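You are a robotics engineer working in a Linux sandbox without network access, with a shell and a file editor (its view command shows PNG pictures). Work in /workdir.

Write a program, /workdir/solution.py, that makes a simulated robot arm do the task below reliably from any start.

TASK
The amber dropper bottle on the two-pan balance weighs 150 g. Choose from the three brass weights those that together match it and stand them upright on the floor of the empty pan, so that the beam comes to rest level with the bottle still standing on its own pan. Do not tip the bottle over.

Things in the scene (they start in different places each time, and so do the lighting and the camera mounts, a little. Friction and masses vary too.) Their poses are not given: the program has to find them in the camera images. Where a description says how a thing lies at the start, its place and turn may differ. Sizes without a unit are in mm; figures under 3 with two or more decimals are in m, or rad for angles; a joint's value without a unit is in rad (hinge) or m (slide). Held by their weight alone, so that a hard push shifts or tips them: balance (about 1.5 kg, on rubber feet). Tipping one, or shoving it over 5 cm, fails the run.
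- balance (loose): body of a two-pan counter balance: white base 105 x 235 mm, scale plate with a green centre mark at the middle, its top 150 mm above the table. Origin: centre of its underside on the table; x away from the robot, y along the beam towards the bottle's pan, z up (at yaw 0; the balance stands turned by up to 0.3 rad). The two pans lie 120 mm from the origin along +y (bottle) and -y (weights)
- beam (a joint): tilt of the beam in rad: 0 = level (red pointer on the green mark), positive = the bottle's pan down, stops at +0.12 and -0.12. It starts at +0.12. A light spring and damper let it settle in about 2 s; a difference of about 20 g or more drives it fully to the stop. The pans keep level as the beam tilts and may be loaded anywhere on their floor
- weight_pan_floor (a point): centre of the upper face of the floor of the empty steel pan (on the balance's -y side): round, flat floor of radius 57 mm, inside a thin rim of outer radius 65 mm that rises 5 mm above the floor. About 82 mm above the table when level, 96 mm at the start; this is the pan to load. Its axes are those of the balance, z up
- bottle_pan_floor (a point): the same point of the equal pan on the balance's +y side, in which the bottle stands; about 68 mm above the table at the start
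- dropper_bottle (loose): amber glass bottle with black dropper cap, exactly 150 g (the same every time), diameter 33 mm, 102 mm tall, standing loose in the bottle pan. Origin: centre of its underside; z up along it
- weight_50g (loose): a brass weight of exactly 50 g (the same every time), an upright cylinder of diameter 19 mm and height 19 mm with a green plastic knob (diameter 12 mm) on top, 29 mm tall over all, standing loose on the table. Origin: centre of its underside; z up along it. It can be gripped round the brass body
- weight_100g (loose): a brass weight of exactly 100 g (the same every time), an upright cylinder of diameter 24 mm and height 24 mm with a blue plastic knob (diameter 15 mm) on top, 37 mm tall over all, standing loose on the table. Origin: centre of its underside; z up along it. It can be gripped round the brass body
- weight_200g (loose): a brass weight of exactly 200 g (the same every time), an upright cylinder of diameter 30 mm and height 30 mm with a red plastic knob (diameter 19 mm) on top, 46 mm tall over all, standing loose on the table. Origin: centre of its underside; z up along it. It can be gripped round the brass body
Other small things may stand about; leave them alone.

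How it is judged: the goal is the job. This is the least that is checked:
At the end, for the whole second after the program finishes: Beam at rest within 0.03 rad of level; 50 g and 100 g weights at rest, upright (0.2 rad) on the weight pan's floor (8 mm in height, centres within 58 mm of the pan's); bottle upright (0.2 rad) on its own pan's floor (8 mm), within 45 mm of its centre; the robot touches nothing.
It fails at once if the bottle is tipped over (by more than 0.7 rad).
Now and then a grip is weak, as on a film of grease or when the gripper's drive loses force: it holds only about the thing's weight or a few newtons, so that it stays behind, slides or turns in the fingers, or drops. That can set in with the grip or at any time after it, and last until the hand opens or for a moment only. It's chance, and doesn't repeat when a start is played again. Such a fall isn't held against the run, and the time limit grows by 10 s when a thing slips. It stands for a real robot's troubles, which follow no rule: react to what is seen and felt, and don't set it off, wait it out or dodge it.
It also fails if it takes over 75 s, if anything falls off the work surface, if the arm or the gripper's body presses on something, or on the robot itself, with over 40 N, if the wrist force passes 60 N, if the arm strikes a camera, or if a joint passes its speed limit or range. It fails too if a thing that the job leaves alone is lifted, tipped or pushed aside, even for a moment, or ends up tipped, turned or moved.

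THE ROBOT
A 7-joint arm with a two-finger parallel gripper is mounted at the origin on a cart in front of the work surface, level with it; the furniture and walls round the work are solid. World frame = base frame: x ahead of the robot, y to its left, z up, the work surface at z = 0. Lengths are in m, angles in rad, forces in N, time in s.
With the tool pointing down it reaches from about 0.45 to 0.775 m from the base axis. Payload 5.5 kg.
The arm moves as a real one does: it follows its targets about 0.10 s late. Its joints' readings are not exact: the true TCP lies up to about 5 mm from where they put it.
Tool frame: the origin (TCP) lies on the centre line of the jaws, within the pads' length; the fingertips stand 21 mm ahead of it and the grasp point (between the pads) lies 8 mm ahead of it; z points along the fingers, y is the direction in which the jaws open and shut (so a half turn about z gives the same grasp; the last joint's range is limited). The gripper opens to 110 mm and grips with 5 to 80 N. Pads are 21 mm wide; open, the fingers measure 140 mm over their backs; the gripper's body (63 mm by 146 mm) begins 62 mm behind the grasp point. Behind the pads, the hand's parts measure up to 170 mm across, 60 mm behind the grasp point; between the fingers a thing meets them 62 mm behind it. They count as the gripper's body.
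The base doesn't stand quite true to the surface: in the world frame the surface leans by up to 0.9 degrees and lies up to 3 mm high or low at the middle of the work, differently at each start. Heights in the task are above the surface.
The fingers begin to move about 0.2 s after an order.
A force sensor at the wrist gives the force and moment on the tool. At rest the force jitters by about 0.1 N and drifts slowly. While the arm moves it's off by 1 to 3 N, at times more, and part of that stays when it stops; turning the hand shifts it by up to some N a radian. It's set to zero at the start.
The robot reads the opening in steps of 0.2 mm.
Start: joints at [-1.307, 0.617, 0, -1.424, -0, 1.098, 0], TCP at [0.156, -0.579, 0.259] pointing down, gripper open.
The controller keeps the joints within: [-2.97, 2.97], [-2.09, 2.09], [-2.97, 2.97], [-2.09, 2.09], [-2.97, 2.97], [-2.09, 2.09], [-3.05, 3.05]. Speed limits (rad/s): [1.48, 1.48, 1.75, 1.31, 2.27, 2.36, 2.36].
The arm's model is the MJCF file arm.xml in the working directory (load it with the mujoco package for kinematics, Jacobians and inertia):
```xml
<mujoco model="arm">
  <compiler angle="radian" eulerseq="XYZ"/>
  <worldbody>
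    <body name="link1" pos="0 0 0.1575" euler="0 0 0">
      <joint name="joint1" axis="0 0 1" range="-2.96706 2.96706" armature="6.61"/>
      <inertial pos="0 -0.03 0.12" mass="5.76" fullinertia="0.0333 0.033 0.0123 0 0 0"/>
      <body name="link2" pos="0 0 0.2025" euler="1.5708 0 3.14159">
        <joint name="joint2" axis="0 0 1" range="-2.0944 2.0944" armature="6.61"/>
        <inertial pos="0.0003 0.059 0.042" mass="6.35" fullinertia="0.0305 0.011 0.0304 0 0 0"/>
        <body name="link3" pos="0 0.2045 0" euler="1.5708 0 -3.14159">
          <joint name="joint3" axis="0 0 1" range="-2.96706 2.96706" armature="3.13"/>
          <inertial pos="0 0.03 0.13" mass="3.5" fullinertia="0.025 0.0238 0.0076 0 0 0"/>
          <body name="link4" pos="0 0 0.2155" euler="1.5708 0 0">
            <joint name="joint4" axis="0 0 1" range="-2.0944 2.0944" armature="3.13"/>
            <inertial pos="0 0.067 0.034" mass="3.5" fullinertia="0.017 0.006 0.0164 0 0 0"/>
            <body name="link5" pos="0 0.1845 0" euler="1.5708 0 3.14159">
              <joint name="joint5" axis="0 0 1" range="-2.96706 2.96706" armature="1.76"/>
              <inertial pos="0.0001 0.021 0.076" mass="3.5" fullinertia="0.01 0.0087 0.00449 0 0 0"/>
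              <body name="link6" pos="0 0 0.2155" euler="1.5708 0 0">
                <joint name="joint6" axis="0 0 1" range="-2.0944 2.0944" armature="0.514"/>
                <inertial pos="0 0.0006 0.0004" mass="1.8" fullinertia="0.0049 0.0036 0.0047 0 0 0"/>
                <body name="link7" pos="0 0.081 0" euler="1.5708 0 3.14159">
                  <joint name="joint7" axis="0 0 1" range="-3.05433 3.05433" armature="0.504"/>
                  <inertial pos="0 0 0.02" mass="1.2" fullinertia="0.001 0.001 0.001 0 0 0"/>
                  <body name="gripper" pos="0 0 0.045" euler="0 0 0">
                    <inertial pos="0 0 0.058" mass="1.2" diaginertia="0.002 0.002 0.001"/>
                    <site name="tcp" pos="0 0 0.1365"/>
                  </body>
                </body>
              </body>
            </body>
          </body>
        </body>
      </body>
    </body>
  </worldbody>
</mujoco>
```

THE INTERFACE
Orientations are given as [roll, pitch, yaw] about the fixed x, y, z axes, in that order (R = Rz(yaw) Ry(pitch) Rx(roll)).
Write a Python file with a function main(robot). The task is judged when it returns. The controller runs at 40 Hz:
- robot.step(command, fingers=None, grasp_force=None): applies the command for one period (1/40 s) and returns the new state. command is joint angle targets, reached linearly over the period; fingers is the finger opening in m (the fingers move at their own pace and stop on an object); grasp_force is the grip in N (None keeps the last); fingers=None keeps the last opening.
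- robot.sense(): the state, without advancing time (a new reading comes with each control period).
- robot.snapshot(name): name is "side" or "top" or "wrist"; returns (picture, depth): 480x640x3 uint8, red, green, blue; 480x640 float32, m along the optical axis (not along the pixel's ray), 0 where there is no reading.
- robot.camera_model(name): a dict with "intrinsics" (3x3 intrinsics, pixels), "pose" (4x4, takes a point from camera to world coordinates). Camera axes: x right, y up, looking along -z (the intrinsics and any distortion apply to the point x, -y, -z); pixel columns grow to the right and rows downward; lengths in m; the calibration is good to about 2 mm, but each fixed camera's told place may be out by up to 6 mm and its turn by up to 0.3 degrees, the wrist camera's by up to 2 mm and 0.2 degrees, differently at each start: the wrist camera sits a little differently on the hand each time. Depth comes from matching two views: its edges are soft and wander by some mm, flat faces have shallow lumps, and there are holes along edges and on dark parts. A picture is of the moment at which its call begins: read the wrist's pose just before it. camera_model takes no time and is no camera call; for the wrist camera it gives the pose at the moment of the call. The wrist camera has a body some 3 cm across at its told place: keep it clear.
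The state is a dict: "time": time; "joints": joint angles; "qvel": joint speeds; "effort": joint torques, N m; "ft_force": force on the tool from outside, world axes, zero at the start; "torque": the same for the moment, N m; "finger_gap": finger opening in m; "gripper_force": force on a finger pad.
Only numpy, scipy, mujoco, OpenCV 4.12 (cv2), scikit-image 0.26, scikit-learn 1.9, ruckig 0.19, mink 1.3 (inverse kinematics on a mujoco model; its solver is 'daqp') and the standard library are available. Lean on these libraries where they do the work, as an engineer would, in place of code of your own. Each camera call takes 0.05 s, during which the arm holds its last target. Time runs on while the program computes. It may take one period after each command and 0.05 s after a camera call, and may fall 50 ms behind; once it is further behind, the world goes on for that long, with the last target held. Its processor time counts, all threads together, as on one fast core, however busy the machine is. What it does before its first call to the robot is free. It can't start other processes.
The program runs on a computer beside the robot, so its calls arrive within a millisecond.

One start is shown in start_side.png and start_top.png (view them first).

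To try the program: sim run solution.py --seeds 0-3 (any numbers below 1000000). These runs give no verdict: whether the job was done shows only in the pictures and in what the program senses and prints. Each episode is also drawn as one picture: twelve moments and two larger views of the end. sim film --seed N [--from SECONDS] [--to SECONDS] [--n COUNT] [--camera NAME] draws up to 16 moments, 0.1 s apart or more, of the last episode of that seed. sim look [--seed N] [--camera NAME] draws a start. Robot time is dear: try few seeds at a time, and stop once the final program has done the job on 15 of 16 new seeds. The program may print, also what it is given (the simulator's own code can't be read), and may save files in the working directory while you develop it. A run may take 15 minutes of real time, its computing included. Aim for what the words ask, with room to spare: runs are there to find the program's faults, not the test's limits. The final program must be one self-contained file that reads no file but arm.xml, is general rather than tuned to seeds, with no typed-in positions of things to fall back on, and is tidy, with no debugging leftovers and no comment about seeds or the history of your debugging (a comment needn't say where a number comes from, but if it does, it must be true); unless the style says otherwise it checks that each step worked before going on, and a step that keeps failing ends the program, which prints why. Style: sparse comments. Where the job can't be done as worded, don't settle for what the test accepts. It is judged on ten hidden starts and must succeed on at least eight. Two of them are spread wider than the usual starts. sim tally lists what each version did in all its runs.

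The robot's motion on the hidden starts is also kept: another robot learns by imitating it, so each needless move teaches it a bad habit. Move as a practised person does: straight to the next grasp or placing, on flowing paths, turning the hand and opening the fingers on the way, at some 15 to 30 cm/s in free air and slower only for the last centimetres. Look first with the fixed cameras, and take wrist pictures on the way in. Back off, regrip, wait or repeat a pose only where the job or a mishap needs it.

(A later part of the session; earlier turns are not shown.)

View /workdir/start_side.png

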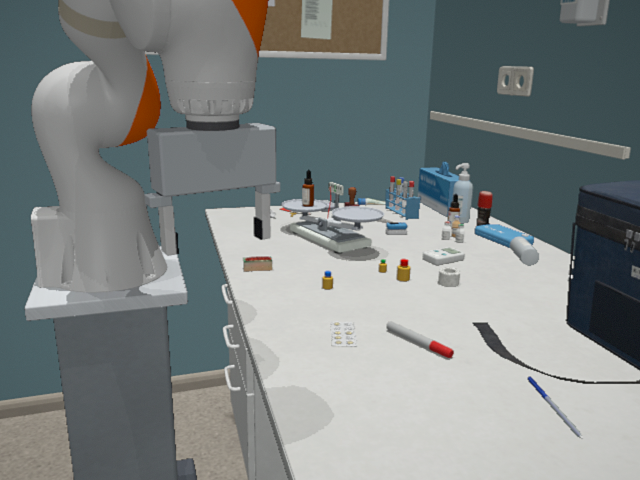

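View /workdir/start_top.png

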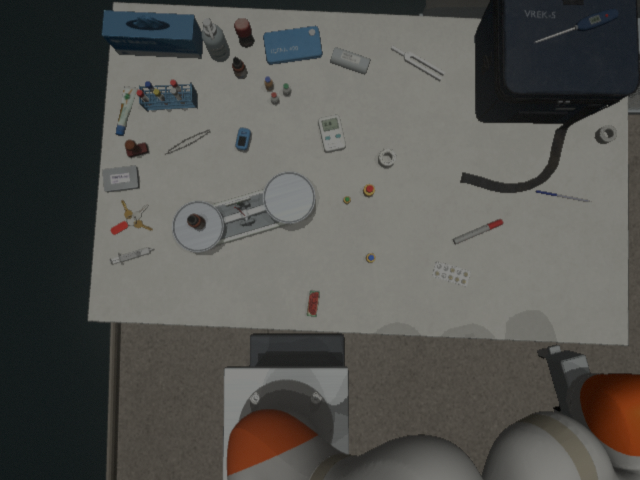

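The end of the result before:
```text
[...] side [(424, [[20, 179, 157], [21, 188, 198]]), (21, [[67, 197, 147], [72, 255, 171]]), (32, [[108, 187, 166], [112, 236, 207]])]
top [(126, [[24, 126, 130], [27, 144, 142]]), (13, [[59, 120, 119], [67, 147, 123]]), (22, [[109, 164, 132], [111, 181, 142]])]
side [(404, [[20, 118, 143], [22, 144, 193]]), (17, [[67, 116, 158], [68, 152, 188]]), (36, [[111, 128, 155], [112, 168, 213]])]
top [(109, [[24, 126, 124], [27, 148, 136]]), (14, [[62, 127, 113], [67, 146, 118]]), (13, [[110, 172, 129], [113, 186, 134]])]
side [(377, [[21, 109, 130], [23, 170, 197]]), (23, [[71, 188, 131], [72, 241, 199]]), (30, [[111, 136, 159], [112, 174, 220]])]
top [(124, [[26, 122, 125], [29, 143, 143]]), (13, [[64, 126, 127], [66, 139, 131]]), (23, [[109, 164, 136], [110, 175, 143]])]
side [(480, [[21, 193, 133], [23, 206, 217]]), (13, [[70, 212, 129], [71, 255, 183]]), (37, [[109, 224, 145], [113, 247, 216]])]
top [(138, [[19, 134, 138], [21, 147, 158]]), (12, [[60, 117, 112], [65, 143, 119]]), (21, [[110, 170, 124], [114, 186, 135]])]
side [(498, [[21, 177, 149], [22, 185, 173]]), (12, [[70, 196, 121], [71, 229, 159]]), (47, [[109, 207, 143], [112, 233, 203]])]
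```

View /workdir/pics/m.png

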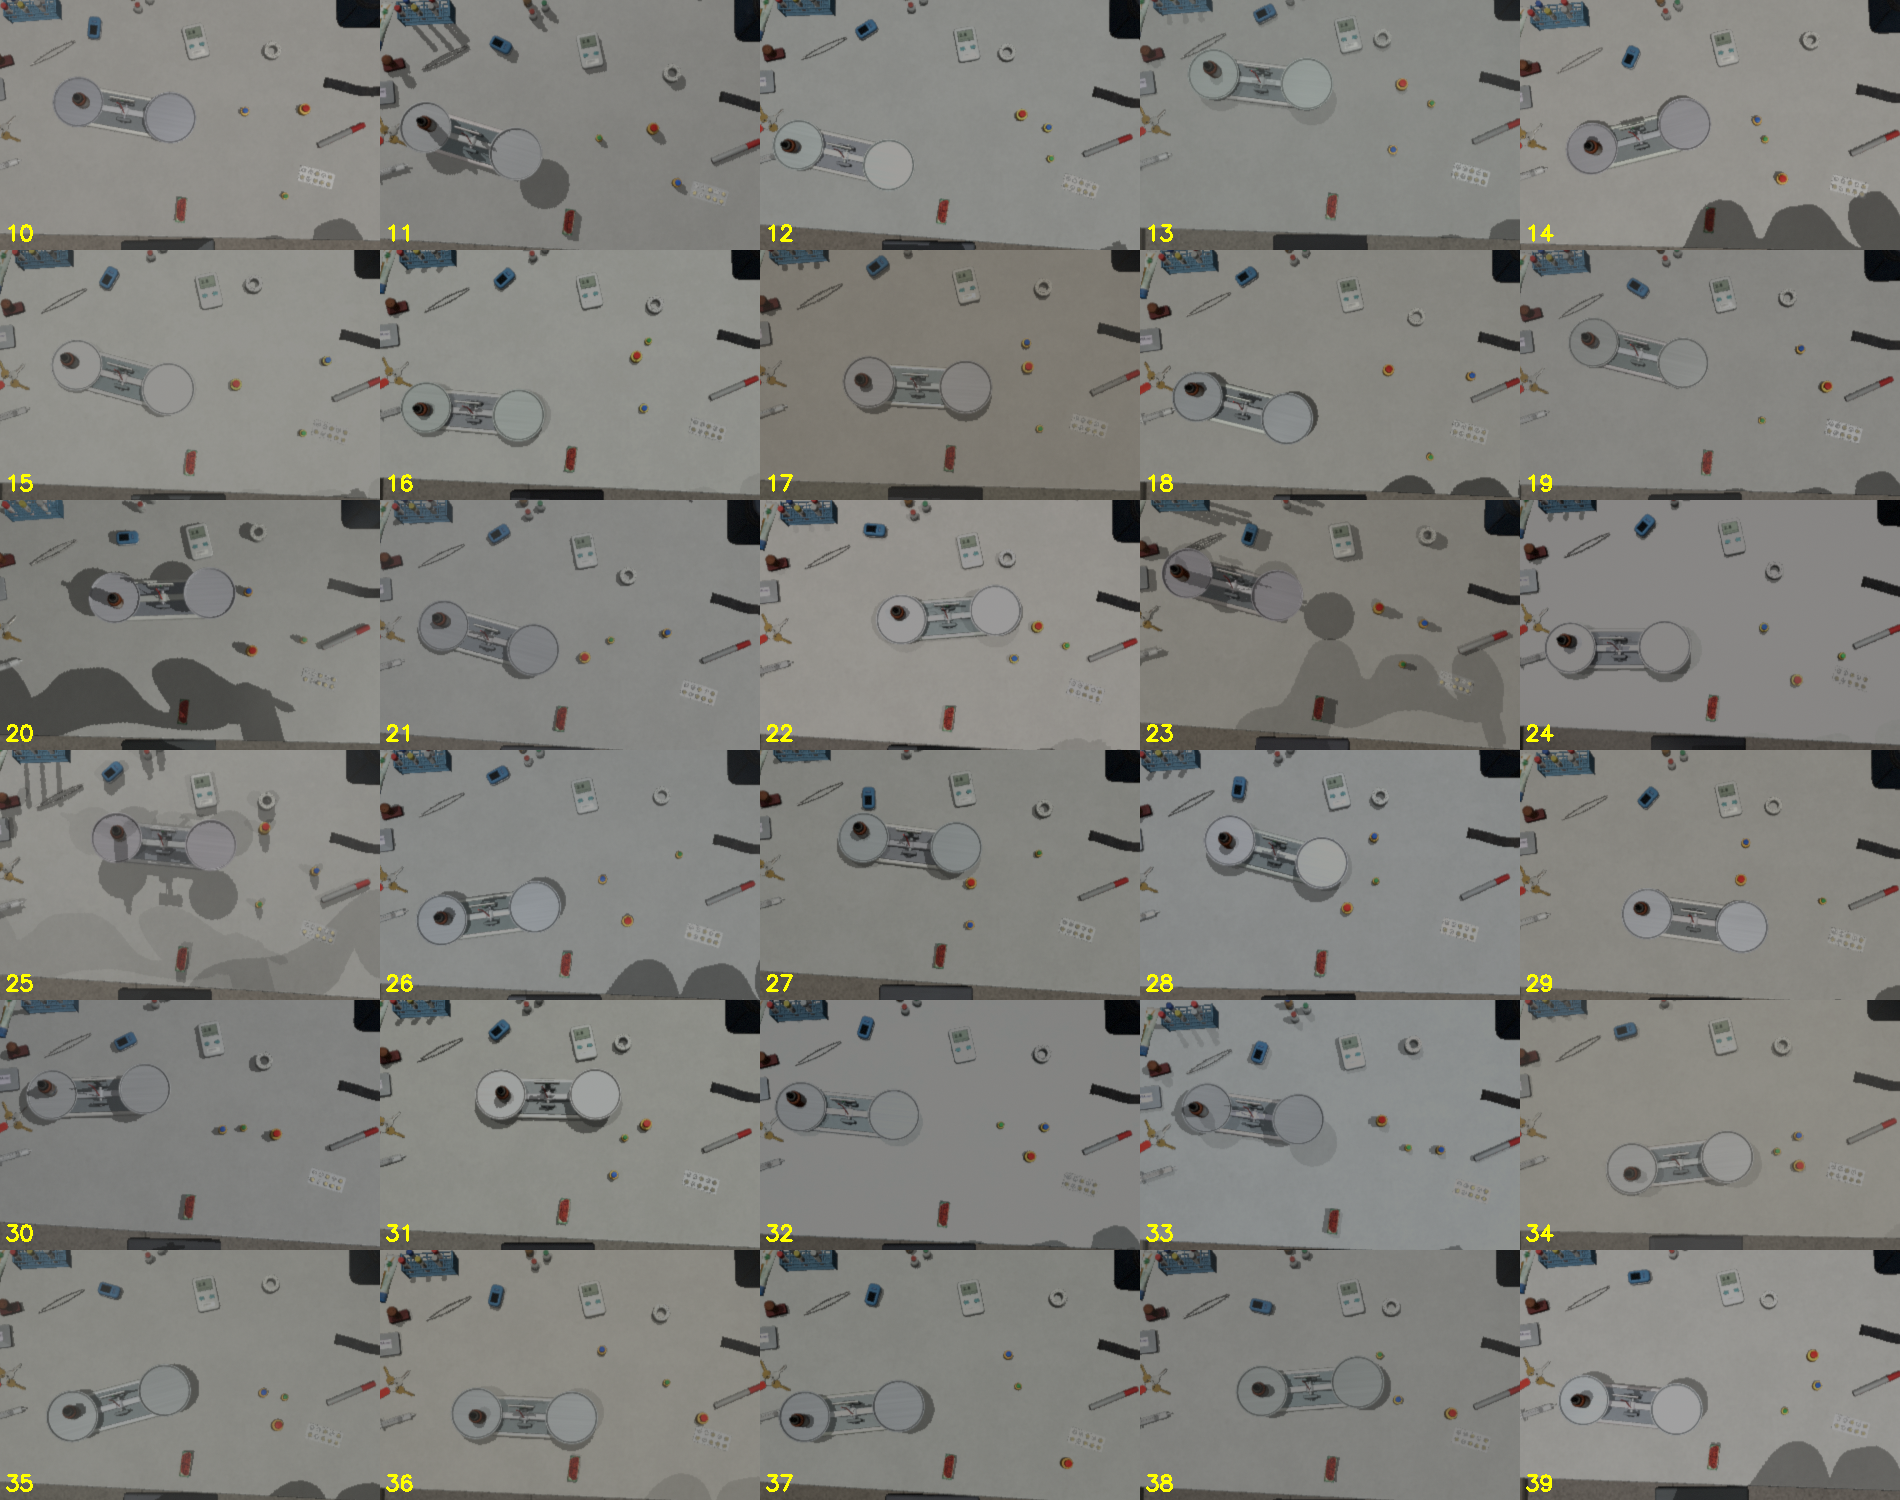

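```bash
cd /workdir; rm pics/look_*; cat > solution.py <<'E'
"""Balance the 150 g bottle by standing brass weights on the empty pan.

A hand pose is [x, y, z, yaw, tilt] of the grasp point. The jaw axis stays
horizontal; tilt leans the hand about it, positive towards the wrist camera.
"""
from dataclasses import dataclass
from itertools import combinations, product

import cv2
import mink
import mujoco
import numpy as np
import ruckig
from scipy.interpolate import BSpline
from scipy.optimize import least_squares

DT = 1 / 40
UP = np.array([0.0, 0.0, 1.0])
JOINT_SPEED = 0.75 * np.array([1.48, 1.48, 1.75, 1.31, 2.27, 2.36, 2.36])
SHOULDER, UPPER_ARM, FOREARM, WRIST_TO_GRASP = 0.36, 0.42, 0.40, 0.2705
TCP_TO_GRASP, GRASP_TO_TIP, FINGER_HALF_WIDTH = 0.008, 0.013, 0.011
TILT_MIN, TILT_MAX = -1.0, 0.8
OPENING, GRIP_FORCE, BUMP_FORCE = 0.046, 25.0, 15.0
SPEED, CREEP_SPEED, CREEP_LENGTH = 0.28, 0.05, 0.008
ATTEMPTS = 4

BOTTLE_GRAMS = 150
PAN_ARM, PAN_RADIUS, FLOOR_RADIUS, RIM_HEIGHT = 0.120, 0.065, 0.057, 0.005
PAN_HIGH, PAN_LEVEL, PAN_LOW = 0.096, 0.082, 0.068
BRASS_HUE = (13, 33)


class Failure(Exception):
    """The job cannot go on."""


class Mishap(Exception):
    """A step went wrong and may be tried again."""


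@dataclass(eq=False)
class Weight:
    grams: int
    size: float  # diameter and height of the brass body
    knob: float
    height: float
    hue: tuple
    centre: np.ndarray = None  # of the brass body
    axis: np.ndarray = None
    landmark: bool = False  # still where the top camera first saw it
    placed: bool = False
    mishaps: int = 0

    @property
    def upright(self):
        return self.axis[2] > np.cos(0.35)

    def outline(self):
        """Points on the surface."""
        across = np.linalg.svd(self.axis[None])[2][1:]
        r = self.size / 2
        rings = ((r, -r), (r, 0), (r, r), (self.knob / 2, self.height - r))
        return np.vstack([self.centre + circle(radius, 10)[:, :2] @ across + along * self.axis
                          for radius, along in rings])


def unit(v):
    return v / np.linalg.norm(v)


def wrap(angle):
    return (angle + np.pi) % (2 * np.pi) - np.pi


def heading(v):
    return np.arctan2(v[1], v[0])


def flat_distance(a, b):
    return np.linalg.norm(a[..., :2] - b[..., :2], axis=-1)


def smoothstep(x):
    x = np.clip(x, 0, 1)
    return x * x * (3 - 2 * x)


def circle(radius, count):
    a = np.linspace(0, 2 * np.pi, count, endpoint=False)
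    return radius * np.c_[np.cos(a), np.sin(a), np.zeros(count)]


def grid(xs, ys, zs):
    return np.array(list(product(xs, ys, zs)))


# ---------------------------------------------------------------- perception

class View:
    """One colour and depth picture."""

    def __init__(self, robot, name):
        model = robot.camera_model(name)
        self.picture, self.depth = robot.snapshot(name)
        self.k = model["intrinsics"]
        self.rotation, self.origin = model["pose"][:3, :3], model["pose"][:3, 3]

    def rays(self, rows, cols):
        x, y = (cols - self.k[0, 2]) / self.k[0, 0], (rows - self.k[1, 2]) / self.k[1, 1]
        return np.stack([x, -y, -np.ones_like(x)], -1) @ self.rotation.T

    def points(self, rows, cols):
        depth = self.depth[rows, cols]
        return (self.origin + self.rays(rows, cols) * depth[..., None])[depth > 0]

    def cloud(self, stride):
        height, width = self.depth.shape
        return self.points(*np.mgrid[:height:stride, :width:stride].reshape(2, -1))

    def table(self):
        """The work surface as z = a x + b y + c."""
        p = self.cloud(4)
        p = p[(np.abs(p[:, 2]) < 0.04) & (p[:, 0] > 0.35) & (np.hypot(p[:, 0], p[:, 1]) < 0.9)]
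        if len(p) < 100:
            raise Failure("the work surface is not in view")
        a = np.c_[p[:, :2], np.ones(len(p))]
        keep = np.ones(len(p), bool)
        for tolerance in (0.012, 0.006, 0.004, 0.004):
            plane = np.linalg.lstsq(a[keep], p[keep, 2], rcond=None)[0]
            keep = np.abs(a @ plane - p[:, 2]) < tolerance
        return plane

    def onto_plane(self, pixels, plane, height):
        ray = self.rays(*np.mean(pixels, axis=1))
        normal = np.r_[-plane[:2], 1]
        return self.origin + ray * (plane[2] + height - normal @ self.origin) / (normal @ ray)

    def segment(self, weight):
        """Pixels of the weight's knob and of the brass beside it, or None."""
        hsv = cv2.cvtColor(self.picture, cv2.COLOR_RGB2HSV)
        brass = cv2.inRange(hsv, (BRASS_HUE[0], 75, 35), (BRASS_HUE[1], 255, 255)) > 0
        low, high = weight.hue
        coloured = cv2.inRange(hsv, (max(low, 0), 70, 30), (high, 255, 255))
        if low < 0:
            coloured |= cv2.inRange(hsv, (180 + low, 70, 30), (180, 255, 255))
        count, labels, stats, _ = cv2.connectedComponentsWithStats(coloured)
        best, best_score = None, 0.08
        for i in range(1, count):
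            x, y, w, h, area = stats[i]
            if area < 4:
                continue
            knob = np.array(np.nonzero(labels[y:y + h, x:x + w] == i)) + [[y], [x]]
            points = self.points(*knob)
            if len(points) < 2:
                continue
            spot = np.median(points, axis=0)
            pixel = (self.origin - spot) @ self.rotation[:, 2] / self.k[0, 0]
            fill = area * pixel ** 2 / (0.8 * weight.knob ** 2)
            if not (0.15 < fill < 2.5 and -0.04 < spot[2] < 0.3 and np.hypot(*spot[:2]) < 0.88):
                continue
            middle, span = knob.mean(axis=1).astype(int), int(1.1 * weight.height / pixel)
            (r0, c0), (r1, c1) = np.maximum(middle - span, 0), middle + span + 1
            patch = brass[r0:r1, c0:c1]
            bridge = np.ones((2 * max(2, int(0.003 / pixel)) + 1,) * 2, np.uint8)
            near = cv2.dilate(np.uint8(labels[r0:r1, c0:c1] == i), bridge) > 0
            parts = cv2.connectedComponents(np.uint8(patch))[1]
            touching = np.isin(parts, np.unique(parts[near & patch]))
            body = np.array(np.nonzero(touching)) + [[r0], [c0]]
            brass_fill = body.shape[1] * pixel ** 2 / (0.4 * weight.size ** 2)
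            score = min(fill, 1 / fill) * min(brass_fill, 1)
            if score > best_score:
                best, best_score = (knob, body), score
        return best

    def inner_points(self, pixels, count=150):
        mask = np.zeros(self.depth.shape, np.uint8)
        mask[tuple(pixels)] = 1
        inner = pixels[:, cv2.erode(mask, np.ones((3, 3), np.uint8))[tuple(pixels)] > 0]
        return self.points(*inner[:, ::max(1, inner.shape[1] // count)])

    def measure(self, weight):
        """Centre and axis of a weight seen from close by, or None."""
        found = self.segment(weight)
        if found is None:
            return None
        knob, body = (self.inner_points(pixels) for pixels in found)
        if min(len(knob), len(body)) < 15:
            return None
        points = np.vstack([knob, body])
        radius, middle, half = np.repeat(
            [[weight.knob / 2, weight.height / 2, (weight.height - weight.size) / 2],
             [weight.size / 2, 0, weight.size / 2]], [len(knob), len(body)], axis=0).T

        def misfit(x):
            offset, axis = points - x[:3], unit(x[3:])
            along = offset @ axis
            radial = np.linalg.norm(offset - along[:, None] * axis, axis=1)
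            outside = np.maximum(radial - radius, np.abs(along - middle) - half)
            return np.r_[outside, np.linalg.norm(x[3:]) - 0.01]

        sight = unit(body.mean(axis=0) - self.origin)
        centre = body.mean(axis=0) + 0.4 * weight.size * sight
        axis = unit(knob.mean(axis=0) + 0.4 * weight.knob * sight - centre)
        fit = least_squares(misfit, np.r_[centre, 0.01 * axis], loss="soft_l1", f_scale=0.001,
                            x_scale=0.01, ftol=1e-3, max_nfev=20)
        if np.median(np.abs(fit.fun)) > 0.003:
            return None
        return fit.x[:3], unit(fit.x[3:])

    def floor_height(self, pan):
        """Height of the bare floor of the pan near `pan`, or None."""
        p = self.cloud(5)
        z = p[(flat_distance(p, pan) < 0.048) & (np.abs(p[:, 2] - pan[2]) < 0.035), 2]
        if len(z) < 60:
            return None
        return np.median(z[np.abs(z - np.percentile(z, 25)) < 0.003])


class Scene:
    """The balance, the weights and the clutter, mapped by the top camera."""

    def __init__(self, top, weights):
        self.weights = weights
        self.plane = top.table()
        cloud = top.cloud(1)
        cloud = cloud[(cloud[:, 0] > 0.3) & (np.hypot(cloud[:, 0], cloud[:, 1]) < 1.0)]
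        height = cloud[:, 2] - self.table_z(cloud)
        cloud = cloud[(height > 0.008) & (height < 0.3)]
        self.pan, bottle_pan = self.find_pans(cloud)
        self.pan[2] = self.table_z(self.pan) + PAN_HIGH

        origin = (self.pan + bottle_pan) / 2
        origin[2] = self.table_z(origin)
        along = unit((bottle_pan - self.pan) * [1, 1, 0])
        axes = np.array([np.cross(along, UP), along, UP])
        balance = np.vstack([
            grid(np.linspace(-0.053, 0.053, 9), np.linspace(-0.118, 0.118, 19), [0.03]),  # base
            grid([-0.02, 0, 0.02], np.linspace(-0.13, 0.13, 18), [0.075]),  # beam
            grid([-0.03, 0, 0.03], np.linspace(-0.04, 0.04, 5), [0.1, 0.125, 0.15]),  # scale
            grid([-0.04, 0, 0.04], [0.08, 0.12, 0.16], [0.1, 0.14, 0.185]),  # bottle
        ]) @ axes + origin
        local = np.abs((cloud - origin) @ axes.T)
        off_balance = np.hypot(local[:, 0], np.maximum(local[:, 1] - PAN_ARM, 0)) > 0.08
        fringe = flat_distance(cloud, self.pan) < 0.095
        fringe &= cloud[:, 2] - self.table_z(cloud) > 0.03
        clutter = cloud[off_balance & ~fringe]
        cells = np.round(clutter / 0.008).astype(int) @ [1000000, 1000, 1]
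        self.balance, self.clutter = balance, clutter[np.unique(cells, return_index=True)[1]]

    def table_z(self, p):
        return p[..., :2] @ self.plane[:2] + self.plane[2]

    def find_pans(self, cloud):
        height = cloud[:, 2] - self.table_z(cloud)

        def discs(level):
            p = cloud[np.abs(height - level) < 0.009]
            cells = tuple(((p[:, :2] + [0, 1]) / 0.004).astype(int).T)
            image = np.zeros((251, 501), np.uint8)
            image[cells] = 1
            image = cv2.morphologyEx(image, cv2.MORPH_CLOSE, np.ones((3, 3), np.uint8))
            image = cv2.morphologyEx(image, cv2.MORPH_OPEN, np.ones((3, 3), np.uint8))
            for contour in cv2.findContours(image, cv2.RETR_EXTERNAL, cv2.CHAIN_APPROX_NONE)[0]:
                if not 0.5 < cv2.contourArea(contour) * 0.004 ** 2 / (np.pi * PAN_RADIUS ** 2) < 1.6:
                    continue
                edge = (contour[:, 0, ::-1] + 0.5) * 0.004 - [0, 1]
                fit = least_squares(lambda c: flat_distance(edge, c) - PAN_RADIUS + 0.002,
                                    edge.mean(axis=0), loss="cauchy", f_scale=0.003)
                yield np.r_[fit.x, 0]

        pairs = [(abs(flat_distance(high, low) - 2 * PAN_ARM), high, low)
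                 for high, low in product(discs(PAN_HIGH), discs(PAN_LOW))]
        error, high, low = min(pairs, key=lambda pair: pair[0], default=(np.inf, None, None))
        if error > 0.03:
            raise Failure("the balance's pans were not found")
        return high, low

    def add(self, weight, spot, landmark):
        weight.centre = np.r_[spot[:2], self.table_z(spot) + weight.size / 2]
        weight.axis, weight.landmark = UP, landmark
        self.clutter = self.clutter[flat_distance(self.clutter, spot) > weight.size / 2 + 0.012]

    def shift(self, delta):
        """Move the whole map, to agree with what the wrist camera sees."""
        self.plane = self.plane + [0, 0, delta[2] - self.plane[:2] @ delta[:2]]
        self.pan, self.balance, self.clutter = (
            p + delta for p in (self.pan, self.balance, self.clutter))
        for weight in self.weights:
            if weight.centre is not None:
                weight.centre = weight.centre + delta

    def over_pan(self, p):
        return flat_distance(p, self.pan) < PAN_RADIUS and p[2] > self.pan[2] - 0.02

    def support_z(self, p):
        return self.pan[2] if self.over_pan(p) else self.table_z(p)

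    def stands_on_pan(self, weight):
        return bool(weight.upright and flat_distance(weight.centre, self.pan) < 0.05
                    and abs(weight.centre[2] - weight.size / 2 - self.pan[2]) < 0.006)

    def obstacles(self, without, floor=True):
        parts = [self.balance, self.clutter]
        parts += [self.pan + circle(r, 48) + RIM_HEIGHT * UP for r in (FLOOR_RADIUS, PAN_RADIUS)]
        if floor:
            parts += [self.pan + circle(r, n) for r, n in ((0.012, 5), (0.028, 12), (0.044, 18))]
        parts += [w.outline() for w in self.weights if w is not without and w.centre is not None]
        return np.vstack(parts)


# ------------------------------------------------------------------ planning

def hand_rotation(pose):
    cy, sy, ct, st = np.cos(pose[3]), np.sin(pose[3]), np.cos(pose[4]), np.sin(pose[4])
    return np.array([[-cy * ct, -sy, -cy * st], [-sy * ct, cy, -sy * st], [st, 0, -ct]])


def backwards(pose):
    return -hand_rotation(pose)[:, 2]


def tip_drop(tilt):
    """How far the fingers reach below the grasp point."""
    return GRASP_TO_TIP * np.cos(tilt) + FINGER_HALF_WIDTH * abs(np.sin(tilt))


def lean(axis, yaw):
    """Angle of an axis from the vertical, in the sense of the hand's tilt."""
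    return np.arctan2(axis[0] * np.cos(yaw) + axis[1] * np.sin(yaw), axis[2])


def twist(pose):
    return pose[3] - heading(pose)


# Centres and half sizes about the grasp point, in tool axes, mirrored in y.
HAND_BOXES = np.array([
    [[0, OPENING / 2 + 0.0075, -0.0245], [FINGER_HALF_WIDTH, 0.0075, 0.0375]],  # finger
    [[0, OPENING / 2 + 0.012, -0.056], [0.016, 0.018, 0.008]],  # finger carriage
    [[0, 0, -0.102], [0.0315, 0.073, 0.04]],  # body
    [[-0.064, 0, -0.13], [0.033, 0.022, 0.025]],  # camera
    [[0, 0, -0.22], [0.06, 0.06, 0.08]],  # wrist
])


def clearance(pose, points):
    local = (points - pose[:3]) @ hand_rotation(pose)
    local[:, 1] = np.abs(local[:, 1])
    local = local[(np.abs(local[:, 0]) < 0.13) & (local[:, 1] < 0.11) & (local[:, 2] < 0.05)]
    outside = np.maximum(np.abs(local[:, None] - HAND_BOXES[:, 0]) - HAND_BOXES[:, 1], 0)
    return np.sqrt(np.einsum("ijk,ijk->ij", outside, outside).min(initial=0.03 ** 2))


def reachable(pose):
    """Whether the arm, elbow up, holds the pose clear of joint limits and singularities."""
    rotation = hand_rotation(pose)
    wrist = pose[:3] - WRIST_TO_GRASP * rotation[:, 2] - SHOULDER * UP
    span = np.linalg.norm(wrist)
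    if not 0.425 < span < 0.805:
        return False
    out = wrist / span
    along = (UPPER_ARM ** 2 - FOREARM ** 2 + span ** 2) / (2 * span)
    elbow = along * out + np.sqrt(UPPER_ARM ** 2 - along ** 2) * unit(UP - out[2] * out)
    forearm = unit(wrist - elbow) @ rotation
    return 0.25 < np.arccos(forearm[2]) < 1.95 and abs(heading(-forearm)) < 2.8


def best_pose(options, points, direction):
    """Of (effort, pose) options, the one that best trades effort against room."""
    best, best_cost = None, np.inf
    for effort, pose in sorted(options, key=lambda option: option[0]):
        if effort >= best_cost:
            break
        if not reachable(pose):
            continue
        away = np.r_[direction(pose), 0, 0]
        room = min(clearance(pose + back * away, points) for back in (0, 0.03, 0.07))
        cost = effort + 8 * max(0, 1 - room / 0.018) ** 2
        if room > 0.002 and cost < best_cost:
            best, best_cost = pose, cost
    return best


def grasp_pose(scene, weight, yaw, tilt):
    base = weight.centre[2] - weight.size / 2
    if not weight.upright:
        return np.r_[weight.centre[:2], base + 0.003 + tip_drop(tilt), yaw, tilt]
    tips = weight.size * (0.38 - 0.2 * abs(tilt))
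    return np.r_[weight.centre[:2], base + tips + tip_drop(tilt), yaw, tilt]


def grasp_obstacles(scene, weight):
    points = scene.obstacles(weight, floor=not scene.over_pan(weight.centre))
    return points[flat_distance(points, weight.centre) < 0.25]


def plan_grasp(scene, weight, now):
    """A lying weight is taken with the hand leaning over its knob, to be turned upright."""
    azimuth = heading(weight.centre)
    if weight.upright:
        twists = wrap(twist(now) + np.radians(np.arange(0, 360, 10)))
    else:
        twists = wrap(heading(weight.axis) - azimuth + np.array([0, np.pi]))
    options = []
    for turn, tilt in product(twists, np.linspace(TILT_MIN, TILT_MAX, 19)):
        final_tilt = tilt - (0 if weight.upright else lean(weight.axis, azimuth + turn))
        if TILT_MIN <= final_tilt <= TILT_MAX:
            effort = 0.4 * abs(turn - twist(now)) + 0.1 * turn ** 2 + abs(tilt) + final_tilt ** 2
            options.append((effort, grasp_pose(scene, weight, azimuth + turn, tilt)))
    pose = best_pose(options, grasp_obstacles(scene, weight), backwards)
    if pose is None:
        raise Mishap("there is no room or reach to grip it")
    return pose


@dataclass
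class Grip:
    """How a weight sits in the hand."""
    offset: np.ndarray  # its centre from the grasp point, in tool axes
    tilt: float  # the hand's tilt that makes it upright
    size: float

    @classmethod
    def of(cls, weight, pose):
        offset = (weight.centre - pose[:3]) @ hand_rotation(pose) * [1, 0, 1]
        return cls(offset, pose[4] - lean(weight.axis, pose[3]), weight.size)

    def centre(self, pose):
        return pose[:3] + hand_rotation(pose) @ self.offset

    def standing_at(self, spot, yaw):
        pose = np.r_[0, 0, 0, yaw, np.clip(self.tilt, TILT_MIN, TILT_MAX)]
        pose[:3] = spot + (self.size / 2 - 0.0005) * UP - self.centre(pose)
        pose[2] = max(pose[2], spot[2] + tip_drop(pose[4]) + 0.001)
        return pose


def plan_placing(scene, weight, grip, now):
    """A pose that stands the weight off the pan's middle, leaving room for another."""
    options = []
    for spot, turn in product(scene.pan + circle(0.022, 12), np.radians(np.arange(-180, 180, 15))):
        azimuth = heading(spot)
        pose = grip.standing_at(spot, azimuth + wrap(now[3] + turn - azimuth))
        options.append((0.5 * abs(pose[3] - now[3]) - flat_distance(spot, now), pose))
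    points = scene.obstacles(weight, floor=False)
    return best_pose(options, points[flat_distance(points, scene.pan) < 0.25], lambda _: UP)


class Path:
    """A smooth arc between poses that leaves along `lead_out` and comes in against `lead_in`."""

    BASIS = BSpline(np.r_[0, 0, np.linspace(0, 1, 5), 1, 1], np.eye(6), 2)(np.linspace(0, 1, 200))

    def __init__(self, start, goal, lead_out, lead_in):
        a, b = start[:3], goal[:3]
        xyz = self.BASIS @ [a, a + 0.1 * lead_out, a + lead_out, b + lead_in, b + 0.1 * lead_in, b]
        run = np.r_[0, np.cumsum(np.linalg.norm(np.diff(xyz, axis=0), axis=1))]
        begin, end = 0.3 * np.linalg.norm(lead_out), run[-1] - 0.4 * np.linalg.norm(lead_in)
        turned = smoothstep((run - begin) / max(end - begin, 1e-6))
        self.poses = np.c_[xyz, start[3:] + turned[:, None] * (goal - start)[3:]]
        # Turning counts as distance, so one speed limit bounds both.
        steps = np.linalg.norm(np.diff(self.poses, axis=0) * [1, 1, 1, 0.17, 0.3], axis=1)
        self.run = np.r_[0, np.cumsum(steps)]
        self.length = self.run[-1]

    def at(self, s):
        return np.array([np.interp(s, self.run, column) for column in self.poses.T])

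    def bend(self, s, goal):
        """Steer the part after `s` to a new goal."""
        share = smoothstep((self.run - s) / max(0.75 * (self.length - s), 1e-6))
        self.poses = self.poses + share[:, None] * (goal - self.poses[-1])


def plan_path(start, goal, out, into, lead, points, grip=None):
    """The shortest roomy arc; it comes in from at least `lead` along `into`."""
    span = flat_distance(start, goal)
    points = points[flat_distance(points, start) + flat_distance(points, goal) < span + 0.35]
    paths = []
    for extra, rise in product((0, 0.025, 0.06), (-0.04, 0, 0.04)):
        lead_in = (lead + extra) * into
        climb = max(goal[2] + lead_in[2] + rise - start[2], 0.07 + rise)
        paths.append(Path(start, goal, climb / max(out[2], 0.8) * out, lead_in))
    best, best_cost = None, np.inf
    for path in sorted(paths, key=lambda p: p.length):
        cost = path.length
        for s in np.arange(0.02, path.length - 0.02, 0.015):
            if cost >= best_cost:
                break
            pose = path.at(s)
            room = clearance(pose, points)
            if grip is not None:
                nearest = np.linalg.norm(points - grip.centre(pose), axis=1).min(initial=1)
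                room = min(room, nearest - 0.7 * grip.size)
            cost += 0.15 * max(0, 1 - room / 0.022) ** 2 + 0.05 * (not reachable(pose))
        if cost < best_cost:
            best, best_cost = path, cost
    return best


# -------------------------------------------------------------------- motion

class Arm:
    """Follows paths with jerk-limited timing."""

    def __init__(self, robot):
        model = mujoco.MjModel.from_xml_path("arm.xml")
        self.target, self.sensed = mink.Configuration(model), mink.Configuration(model)
        self.hand_task = mink.FrameTask("tcp", "site", position_cost=1.0, orientation_cost=0.3)
        self.elbow_task = mink.PostureTask(model, cost=[0, 0, 0.02, 0, 0, 0, 0])
        self.elbow_task.set_target(np.zeros(7))
        self.limits = [mink.ConfigurationLimit(model, min_distance_from_limits=0.03)]
        self.timer = ruckig.Ruckig(1, DT)
        self.robot = robot
        self.state = robot.sense()
        self.target.update(self.state["joints"])
        self.pose = self.sensed_pose()
        self.fingers = OPENING
        self.path, self.progress, self.rest_force = None, None, None

    @property
    def gap(self):
        return self.state["finger_gap"]

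    @property
    def travelled(self):
        return self.progress.current_position[0]

    def sensed_pose(self):
        self.sensed.update(self.robot.sense()["joints"])
        tcp = self.sensed.get_transform_frame_to_world("tcp", "site").as_matrix()
        return np.r_[tcp[:3, 3] + TCP_TO_GRASP * tcp[:3, 2],
                     np.arctan2(-tcp[0, 1], tcp[1, 1]), np.arctan2(tcp[2, 0], -tcp[2, 2])]

    def hold(self):
        self.state = self.robot.step(self.target.q, self.fingers, GRIP_FORCE)

    def wait(self, seconds, until=lambda: False):
        end = self.state["time"] + seconds
        while self.state["time"] < end:
            self.hold()
            if until():
                return True
        return False

    def command(self, pose):
        rotation, before = hand_rotation(pose), self.target.q
        self.hand_task.set_target(mink.SE3.from_rotation_and_translation(
            mink.SO3.from_matrix(rotation), pose[:3] - TCP_TO_GRASP * rotation[:, 2]))
        for _ in range(2):
            velocity = mink.solve_ik(self.target, [self.hand_task, self.elbow_task], DT, "daqp",
                                     damping=1e-5, limits=self.limits)
            self.target.integrate_inplace(velocity, DT)
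        periods = int(np.max(np.abs(self.target.q - before) / (JOINT_SPEED * DT))) + 1
        for joints in np.linspace(before, self.target.q, periods + 1)[1:]:
            self.state = self.robot.step(joints, self.fingers, GRIP_FORCE)
        self.pose = pose

    def begin(self, path):
        self.path, self.rest_force = path, self.state["ft_force"]
        self.progress = ruckig.InputParameter(1)
        self.progress.max_velocity = [SPEED]
        self.progress.max_acceleration = [0.8]
        self.progress.max_jerk = [8.0]
        self.timer.reset()

    def advance(self):
        output = ruckig.OutputParameter(1)
        result = self.timer.update(self.progress, output)
        output.pass_to_input(self.progress)
        self.timer.reset()
        self.command(self.path.at(self.travelled))
        return result == ruckig.Result.Working

    def follow(self, to=np.inf, alarm=lambda: False):
        """Go on to distance `to` without slowing, or to the end. False if `alarm` stopped it."""
        creep_from = self.path.length - CREEP_LENGTH
        while self.travelled < min(to, self.path.length - 1e-5):
            cruising = creep_from > 0.01 and self.travelled < creep_from - CREEP_SPEED * DT
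            self.progress.target_position = [creep_from if cruising else self.path.length]
            self.progress.target_velocity = [CREEP_SPEED if cruising else 0.0]
            self.advance()
            if np.linalg.norm(self.state["ft_force"] - self.rest_force) > BUMP_FORCE:
                self.recoil()
                raise Mishap("the hand met something")
            if alarm():
                self.brake()
                return False
        return True

    def brake(self):
        self.progress.control_interface = ruckig.ControlInterface.Velocity
        self.progress.target_velocity = [0.0]
        self.progress.max_acceleration, self.progress.max_jerk = [2.0], [40.0]
        while self.advance():
            pass

    def recoil(self):
        back = 0.01 + 0.1 * self.progress.current_velocity[0]
        for s in self.travelled - back * np.sin(np.linspace(0.2, np.pi / 2, 8)):
            self.command(self.path.at(s))

    def move_by(self, delta):
        self.begin(Path(self.pose, self.pose + np.r_[delta, 0, 0], delta / 3, -delta / 3))
        self.follow()


# ------------------------------------------------------------------- the job

class Job:
    def __init__(self, robot):
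        self.robot, self.arm = robot, Arm(robot)
        weights = [Weight(50, 0.019, 0.012, 0.029, (45, 85)),
                   Weight(100, 0.024, 0.015, 0.037, (100, 125)),
                   Weight(200, 0.030, 0.019, 0.046, (-8, 8))]
        self.chosen = next(group for n in (1, 2, 3) for group in combinations(weights, n)
                           if sum(w.grams for w in group) == BOTTLE_GRAMS)
        self.unchecked = None
        top, side = View(robot, "top"), View(robot, "side")
        self.scene = Scene(top, weights)
        for weight in weights:
            for view in (top, side):
                found = view.segment(weight)
                if found is not None:
                    spot = view.onto_plane(found[0], view.table(), 0.9 * weight.height)
                    self.scene.add(weight, spot, landmark=view is top)
                    break
            if weight in self.chosen and weight.centre is None:
                raise Failure(f"the {weight.grams} g weight was not found")

    def run(self):
        while not all(w.placed for w in self.chosen):
            weight = min((w for w in self.chosen if not w.placed), key=self.priority)
            try:
                if weight.centre is None:
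                    self.search(weight)
                if not self.scene.stands_on_pan(weight):
                    self.pick(weight)
                    self.carry(weight)
                weight.placed = True
            except Mishap as mishap:
                self.note(weight, mishap)
            if all(w.placed for w in self.chosen):
                self.inspect()

    def priority(self, weight):
        if weight.centre is None:
            return -np.inf
        detour = (flat_distance(weight.centre, self.arm.pose)
                  - flat_distance(weight.centre, self.scene.pan))
        return detour + (0 if weight.landmark else 2)

    def note(self, weight, why):
        print(f"{weight.grams} g weight: {why}")
        weight.centre, weight.landmark, weight.placed = None, False, False
        weight.mishaps += 1
        if weight.mishaps >= ATTEMPTS:
            raise Failure(f"the {weight.grams} g weight failed {ATTEMPTS} times; last, {why}")

    def observe(self, weight, view):
        """Update a resting weight, and the map with it, from a wrist picture."""
        seen = view.measure(weight)
        if seen is None:
            return False
        centre, weight.axis = seen
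        if weight.landmark and flat_distance(centre, weight.centre) < 0.03:
            self.scene.shift(centre - weight.centre)
        weight.centre = centre
        weight.axis = UP if weight.upright else unit(weight.axis * [1, 1, 0])
        if self.scene.over_pan(centre):
            self.observe_pan(view)
        return True

    def observe_pan(self, view):
        floor = view.floor_height(self.scene.pan)
        if floor is not None:
            self.scene.pan[2] = floor
        return floor

    def approach(self, weight):
        arm = self.arm
        goal = plan_grasp(self.scene, weight, arm.pose)
        offset, into = (arm.pose - goal)[:3], backwards(goal)
        in_line = (np.linalg.norm(np.cross(offset, into)) < 0.008 + 0.2 * offset @ into
                   and np.abs(arm.pose - goal)[3:].max() < 0.2)
        if in_line:
            arm.begin(Path(arm.pose, goal, -offset / 5, 0.6 * (offset @ into) * into))
        else:
            arm.begin(plan_path(arm.pose, goal, self.way_out(), into, 0.12,
                                self.scene.obstacles(weight)))
        return goal

    def way_out(self):
        pose = self.arm.pose
        return backwards(pose) if pose[2] < self.scene.pan[2] - 0.01 else UP

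    def pick(self, weight):
        arm, scene = self.arm, self.scene
        goal = self.approach(weight)
        if self.unchecked is not None:
            arm.follow(to=0.02)
            self.check_placed([self.unchecked], View(self.robot, "wrist"))
        arm.follow(to=arm.path.length - 0.10)
        expected_centre, expected_axis = weight.centre, weight.axis
        if not self.observe(weight, View(self.robot, "wrist")):
            arm.brake()
            raise Mishap("it is not where it was expected")
        yaw = goal[3]
        if not weight.upright:
            yaw += wrap(2 * (heading(weight.axis) - yaw)) / 2
        goal = grasp_pose(scene, weight, yaw, goal[4])
        if (weight.axis @ expected_axis > 0.9
                and np.linalg.norm(weight.centre - expected_centre) < 0.04
                and clearance(goal, grasp_obstacles(scene, weight)) > 0.005):
            arm.path.bend(arm.travelled, goal)
        else:
            arm.brake()
            self.approach(weight)
        arm.follow(to=arm.path.length - 0.002)
        arm.fingers = 0.0
        arm.follow()

    def carry(self, weight):
        arm, scene = self.arm, self.scene
        start, origin = arm.pose, weight.centre - weight.size / 2 * UP
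        weight.landmark = False
        grip = Grip.of(weight, start)
        goal = plan_placing(scene, weight, grip, start)
        if goal is None:
            self.release()
            raise Mishap("there is no room or reach to stand it on the pan")
        path = plan_path(start, goal, self.way_out(), UP, 0.05, scene.obstacles(weight), grip)
        spot = grip.centre(goal)
        gripped = arm.wait(1.5, until=lambda: arm.gap < weight.size + 0.003
                           and arm.state["gripper_force"] > 0.6 * GRIP_FORCE)
        if not gripped and abs(arm.gap - weight.size) > 0.003 or arm.gap < weight.size - 0.003:
            self.release()
            raise Mishap("the fingers did not close on its body")

        def slipped():
            return arm.gap < weight.size - 0.003

        arm.begin(path)
        if arm.follow(to=path.length - 0.055, alarm=slipped):
            seen = self.look_in_hand(weight)
            if seen is not None and abs(seen.tilt - grip.tilt) < 0.2:
                if np.linalg.norm(seen.offset - grip.offset) > 0.003:
                    grip.offset = seen.offset
                path.bend(arm.travelled, grip.standing_at(np.r_[spot[:2], scene.pan[2]], goal[3]))
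                if arm.follow(alarm=slipped):
                    return self.let_go(weight, grip)
            else:
                arm.brake()

        # It has moved in the fingers: if it is still there, stand it on the nearer support.
        arm.wait(0.2)
        grip = self.look_in_hand(weight) if arm.gap > 0.004 else None
        if grip is None:
            self.release()
            raise Mishap("it slipped out of the fingers")
        onward = arm.travelled > path.length / 2 and TILT_MIN < grip.tilt < TILT_MAX
        goal = plan_placing(scene, weight, grip, arm.pose) if onward else None
        if goal is not None:
            self.lower(weight, grip, goal, UP)
            return self.let_go(weight, grip)
        self.lower(weight, grip, grip.standing_at(origin, start[3]), backwards(start))
        self.release()
        raise Mishap("it slid in the fingers and was put down for a new grip")

    def lower(self, weight, grip, goal, into):
        arm = self.arm
        offset = (arm.pose - goal)[:3]
        if np.linalg.norm(np.cross(offset, into)) < 0.03:
            arm.begin(Path(arm.pose, goal, np.zeros(3), 0.8 * abs(offset @ into) * into))
        else:
            arm.begin(plan_path(arm.pose, goal, UP, into, 0.05, self.scene.obstacles(weight), grip))
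        arm.follow()

    def look_in_hand(self, weight):
        pose = self.arm.sensed_pose()
        view = View(self.robot, "wrist")
        self.observe_pan(view)
        seen = view.measure(weight)
        if seen is None or np.linalg.norm(seen[0] - pose[:3]) > 0.045:
            return None
        weight.centre, weight.axis = seen
        return Grip.of(weight, pose)

    def release(self):
        self.arm.fingers = OPENING
        if not self.arm.wait(2.0, until=lambda: self.arm.gap > OPENING - 0.016):
            raise Failure("the fingers do not open")

    def let_go(self, weight, grip):
        self.release()
        weight.centre, weight.axis = grip.centre(self.arm.pose), UP
        self.unchecked = weight

    def check_placed(self, weights, view):
        self.unchecked = None
        for weight in weights:
            if self.observe(weight, view) and not self.scene.stands_on_pan(weight):
                self.note(weight, "it does not stand on the pan's floor")

    def search(self, weight):
        """Find a weight again after a mishap, once it has come to rest."""
        arm = self.arm
        self.release()
        for _ in range(3):
            for _ in range(12):
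                before = weight.centre
                if not self.observe(weight, View(self.robot, "wrist")):
                    break
                if before is not None and np.linalg.norm(weight.centre - before) < 0.002:
                    return
                arm.wait(0.15)
            weight.centre = None
            spot = self.glimpse(weight)
            goal = np.r_[spot[:2], self.scene.pan[2] + 0.1, heading(spot), 0]
            goal[:2] *= np.clip(np.hypot(*spot[:2]), 0.46, 0.76) / np.hypot(*spot[:2])
            goal[3] += np.clip(wrap(heading(spot - self.scene.pan) - goal[3]), -2, 2)
            arm.begin(plan_path(arm.pose, goal, self.way_out(), UP, 0, self.scene.obstacles(weight)))
            arm.follow()
        raise Failure(f"the {weight.grams} g weight was lost from sight")

    def glimpse(self, weight):
        """Roughly where the fixed cameras see a weight; failing that, under the hand."""
        for name in ("top", "side"):
            view = View(self.robot, name)
            found = view.segment(weight)
            if found is not None:
                return np.median(view.points(*np.hstack(found)), axis=0)
        return self.arm.pose[:3]

    def inspect(self):
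        """Withdraw, let the beam settle, and check the weights and the beam."""
        arm, scene = self.arm, self.scene
        rise = scene.pan[2] + 0.10 - arm.pose[2]
        if rise > 0.02:
            arm.move_by(rise * UP)
        floors = []
        while len(floors) < 4 or np.ptp(floors[-4:]) > 0.0006:
            if len(floors) > 25:
                raise Failure("the beam does not come to rest")
            arm.wait(0.2)
            view = View(self.robot, "wrist")
            floor = self.observe_pan(view)
            if floor is None:
                raise Failure("the pan cannot be seen for the final check")
            floors.append(floor)
        self.check_placed(self.chosen, view)
        if all(w.placed for w in self.chosen):
            beam = (scene.pan[2] - scene.table_z(scene.pan) - PAN_LEVEL) / PAN_ARM
            if abs(beam) > 0.05:
                raise Failure(f"the weights are on the pan but the beam rests at {beam:+.3f} rad")
            print(f"Done: the weights stand on the pan and the beam rests at {beam:+.3f} rad.")


def main(robot):
    try:
        Job(robot).run()
    except (Failure, Mishap) as why:
        print(f"Stopped: {why}.")
E
cat > tail.py <<'E'

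import pickle,time
class Rec:
    def __init__(s,r): s.r=r;s.log=[];s.pics=[];s.job=None
    def sense(s): return s.r.sense()
    def camera_model(s,n): s.m=s.r.camera_model(n);return s.m
    def snapshot(s,n):
        st=s.r.sense();o=s.r.snapshot(n);s.pics.append((n,s.m,o[0],o[1],st));return o
    def step(s,q,f=None,g=None):
        f,g=FAULT(s,f,g)
        st=s.r.step(q,f,g);s.log.append((np.array(q),f,st));return st
FAULT=lambda s,f,g:(f,g)
_main=main
def main(robot):
    np.set_printoptions(precision=4,suppress=True,linewidth=200)
    R=Rec(robot)
    def trace(owner,name,fmt):
        f=getattr(owner,name) if owner else globals()[name]
        def g(*a,**k):
            t=time.process_time();o=f(*a,**k)
            print(f"{robot.sense()['time']:.2f} {name} [{(time.process_time()-t)*1000:.0f}ms]",fmt(a,o));return o
        setattr(owner,name,g) if owner else globals().__setitem__(name,g)
    trace(View,'measure',lambda a,o:(a[1].grams,o))
    trace(Scene,'shift',lambda a,o:(a[1],'pan',a[0].pan))
    trace(View,'floor_height',lambda a,o:o)
    trace(None,'plan_grasp',lambda a,o:(a[1].grams,o,'pan dist',flat_distance(o,a[0].pan),'room',clearance(o,grasp_obstacles(a[0],a[1]))))
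    trace(None,'plan_placing',lambda a,o:(o,a[2]))
    trace(None,'plan_path',lambda a,o:o.length)
    trace(Job,'look_in_hand',lambda a,o:o)
    run=Job.run
    def run2(j): R.job=j;run(j)
    Job.run=run2
    try: _main(R)
    finally:
        k=int(R.pics[0][1]['pose'][0,3]*1e6);print('rec',k)
        pickle.dump((R.log,R.pics),open(f'data/run_{k}.pkl','wb'))
E
cat > off.py <<'E'
import pickle,glob,time,numpy as np,solution as S
np.set_printoptions(precision=4,suppress=True,linewidth=200)
class R:
    def __init__(s,d): s.d=d;s.st=dict(d['s']);s.q=[]
    def sense(s): return s.st
    def camera_model(s,n): return s.d[n][0]
    def snapshot(s,n): return s.d[n][1:]
    def step(s,q,f,g): s.st=dict(s.st,joints=q,time=s.st['time']+.025);s.q.append(q);return s.st
for f in sorted(glob.glob('data/cap*')):
    r=R(pickle.load(open(f,'rb')));t=time.process_time();j=S.Job(r);print(f,time.process_time()-t,j.scene.pan,len(j.scene.clutter))
    side=S.View(r,'side')
    for w in j.chosen:
        fo=side.segment(w);print('  ',w.grams,w.centre,w.landmark,fo and side.onto_plane(fo[0],side.table(),.9*w.height)-w.centre)
        t=time.process_time();g=j.approach(w);t=time.process_time()-t;j.arm.follow()
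        print('    ',g,round(t,3),S.flat_distance(g,j.scene.pan),S.clearance(g,S.grasp_obstacles(j.scene,w)),r.st['time'],abs(j.arm.sensed_pose()-g).max())
        t=time.process_time();gr=S.Grip.of(w,g);p=S.plan_placing(j.scene,w,gr,g);pa=S.plan_path(g,p,j.way_out(),S.UP,.05,j.scene.obstacles(w),gr);t=time.process_time()-t
        j.arm.begin(pa);j.arm.follow();w.centre=gr.centre(p);print('    ',p,round(t,3),r.st['time'])
    print('  ',(abs(np.diff(r.q,axis=0))/.025/S.JOINT_SPEED*.75).max(0))
E
python off.py
```

```text
data/cap_79425866.pkl 0.2774598159999999 [0.6219 0.0547 0.0996] 5080
   50 [ 0.5463 -0.1853  0.0136] True [-0.0003 -0.0007  0.0182]
     [ 0.5463 -0.1853  0.0243 -0.327   0.    ] 0.181 0.2515864748418953 0.010058975965359186 3.5249999999999915 4.042821262414953e-07
     [ 0.6439  0.0547  0.1193 -0.0652  0.    ] 0.082 5.650000000000013
   100 [ 0.3416 -0.4045  0.0177] True [-0.     -0.0003  0.0218]
     [ 0.3416 -0.4045  0.0292 -0.4958  0.4   ] 0.134 0.5379505197238145 0.005538489662528852 8.92500000000006 3.7870333024006553e-06
     [ 0.6028  0.0657  0.1225 -0.4958  0.4   ] 0.081 12.55000000000011
   [0.3281 0.3472 0.     0.3619 0.0788 0.2514 0.1573]
data/cap_80100958.pkl 0.26084045200000006 [ 0.602  -0.1047  0.099 ] 4670
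   50 [ 0.3482 -0.3708  0.0058] True [-0.0075 -0.      0.018 ]
     [ 0.3482 -0.3708  0.0182 -1.6895  0.4   ] 0.222 0.36768578236474564 0.009506388757059477 2.5999999999999948 2.0536280975758103e-07
     [ 0.602  -0.1267  0.1204 -1.6895  0.4   ] 0.082 5.250000000000007
   100 [ 0.525  -0.1512  0.0134] True [-0.0075 -0.0001  0.0216]
     [ 0.525  -0.1512  0.0237 -1.5878  0.8   ] 0.194 0.0898910047528332 0.009014628385236576 7.375000000000037 1.7059887819081965e-07
     [ 0.602  -0.1267  0.1207 -1.5878  0.8   ] 0.068 9.575000000000069
   [0.3617 0.3532 0.     0.3786 0.1585 0.2394 0.3155]
data/cap_85324159.pkl 0.18980870700000008 [ 0.6447 -0.047   0.0908] 5188
   50 [ 0.6381 -0.298   0.0011] True [-0.0023  0.0006  0.0253]
     [ 0.6381 -0.298   0.0125  0.0867 -0.1   ] 0.25 0.25110555369586207 0.009659144687942147 4.04999999999999 2.0793206323022756e-06
     [ 0.6227 -0.047   0.1112  0.0867 -0.1   ] 0.054 6.250000000000021
   100 [ 0.4655 -0.3446  0.0032] True [-0.0032 -0.0031  0.0297]
     [ 0.4655 -0.3446  0.0143 -0.6499 -0.2   ] 0.106 0.3474348208440531 0.008950335354706965 8.900000000000059 6.652439814118505e-08
     [ 0.6637 -0.058   0.1134 -0.6499 -0.2   ] 0.057 11.200000000000092
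   [0.3529 0.4226 0.0003 0.4144 0.0874 0.1912 0.2851]
data/cap_88033242.pkl 0.15809599699999932 [0.5621 0.0416 0.0914] 4951
   50 [ 0.5046 -0.3092  0.0063] True [ 0.0011 -0.0104  0.0243]
     [ 0.5046 -0.3092  0.017  -1.0734  0.    ] 0.049 0.3554633210608238 0.020467550903836985 2.9749999999999934 6.527997316665979e-06
     [ 0.5511  0.0606  0.1111 -1.0734  0.    ] 0.112 5.575000000000012
   100 [ 0.5627 -0.3474  0.0081] True [-0.0007 -0.0132  0.029 ]
     [ 0.5627 -0.3474  0.0182 -1.9105  0.    ] 0.016 0.3889385462652157 0.017869814779974666 8.725000000000056 3.741827796804875e-06
     [ 0.5511  0.0225  0.113  -2.1723  0.    ] 0.055 11.225000000000092
   [0.3497 0.3505 0.     0.3815 0.0003 0.2017 0.2991]
data/cap_88252102.pkl 0.17745562300000017 [0.4984 0.0387 0.1026] 4951
   50 [ 0.5324 -0.22    0.0132] True [-0.0036  0.003   0.0145]
     [ 0.5324 -0.22    0.0239  0.4808  0.    ] 0.111 0.2608757724202694 0.016257377872048992 4.299999999999994 9.457754183497813e-07
     [0.5174 0.0497 0.1223 0.4808 0.    ] 0.072 6.550000000000026
   100 [ 0.3328 -0.4064  0.0125] True [-0.0034  0.0006  0.0181]
     [ 0.3328 -0.4064  0.0226  0.3733  0.    ] 0.023 0.4748262136723012 0.015853364639696308 9.65000000000007 2.279809856731152e-07
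     [0.5174 0.0497 0.1242 0.3733 0.    ] 0.09 12.900000000000116
   [0.4091 0.3787 0.     0.3413 0.0003 0.2435 0.2566]
data/cap_88608610.pkl 0.14696396099999998 [0.6144 0.0948 0.0973] 4868
   50 [ 0.4392 -0.3089  0.0119] True [ 0.0068 -0.0125  0.0121]
     [ 0.4392 -0.3089  0.0226  0.4343  0.    ] 0.263 0.4400182941812277 0.009591582671561375 3.0249999999999932 3.625058042772927e-13
     [0.6335 0.1058 0.117  0.4343 0.    ] 0.054 5.925000000000017
   100 [ 0.5931 -0.1966  0.0127] True [ 0.0061 -0.017   0.0165]
     [ 0.5931 -0.1966  0.0238 -0.5748 -0.6   ] 0.128 0.2921354557684875 0.004748646415163753 9.72500000000007 7.881143743171393e-08
     [ 0.6034  0.0757  0.12    0.996  -0.6   ] 0.085 13.725000000000128
   [0.7229 0.4922 0.7354 0.5796 0.733  0.3799 0.7399]
data/cap_89236425.pkl 0.1738888549999995 [ 0.4934 -0.1447  0.0991] 4761
   50 [ 0.4213 -0.1607  0.0125] True [-0.0077 -0.0064  0.0152]
     [ 0.4213 -0.1607  0.0242 -1.9352  0.8   ] 0.284 0.073856970067838 0.008562185441981944 3.2499999999999925 4.68499443499748e-06
     [ 0.4934 -0.1667  0.1197 -1.6734  0.8   ] 0.042 5.100000000000005
   100 [ 0.4793 -0.2361  0.0144] True [-0.0072 -0.0072  0.0194]
     [ 0.4793 -0.2361  0.0258 -1.8053  0.4   ] 0.175 0.09251807453753652 0.007627926325954139 6.925000000000031 6.704821504142228e-06
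     [ 0.4934 -0.1227  0.122  -1.5435  0.4   ] 0.048 9.00000000000006
   [0.3538 0.309  0.0001 0.3494 0.2707 0.3783 0.23  ]
data/cap_89352475.pkl 0.15413721899999988 [ 0.4364 -0.0258  0.0945] 5314
   50 [ 0.4853 -0.2593  0.0084] True [0.002  0.0032 0.0105]
     [ 0.4853 -0.2593  0.0209 -0.1416 -0.5   ] 0.26 0.23850542157846225 0.012344735588280527 4.07499999999999 3.843847252500698e-06
     [ 0.4364 -0.0478  0.116  -1.4506 -0.5   ] 0.046 8.425000000000052
   100 [ 0.5192 -0.3275  0.0112] True [0.0005 0.001  0.0152]
     [ 0.5192 -0.3275  0.0227 -1.7297  0.4   ] 0.058 0.31285007277789295 0.011594142225074508 11.10000000000009 3.2560684961983888e-06
     [ 0.4364 -0.0038  0.1174 -1.4679  0.4   ] 0.043 13.90000000000013
   [0.5421 0.4967 0.0172 0.7121 0.7373 0.327  0.7413]
```

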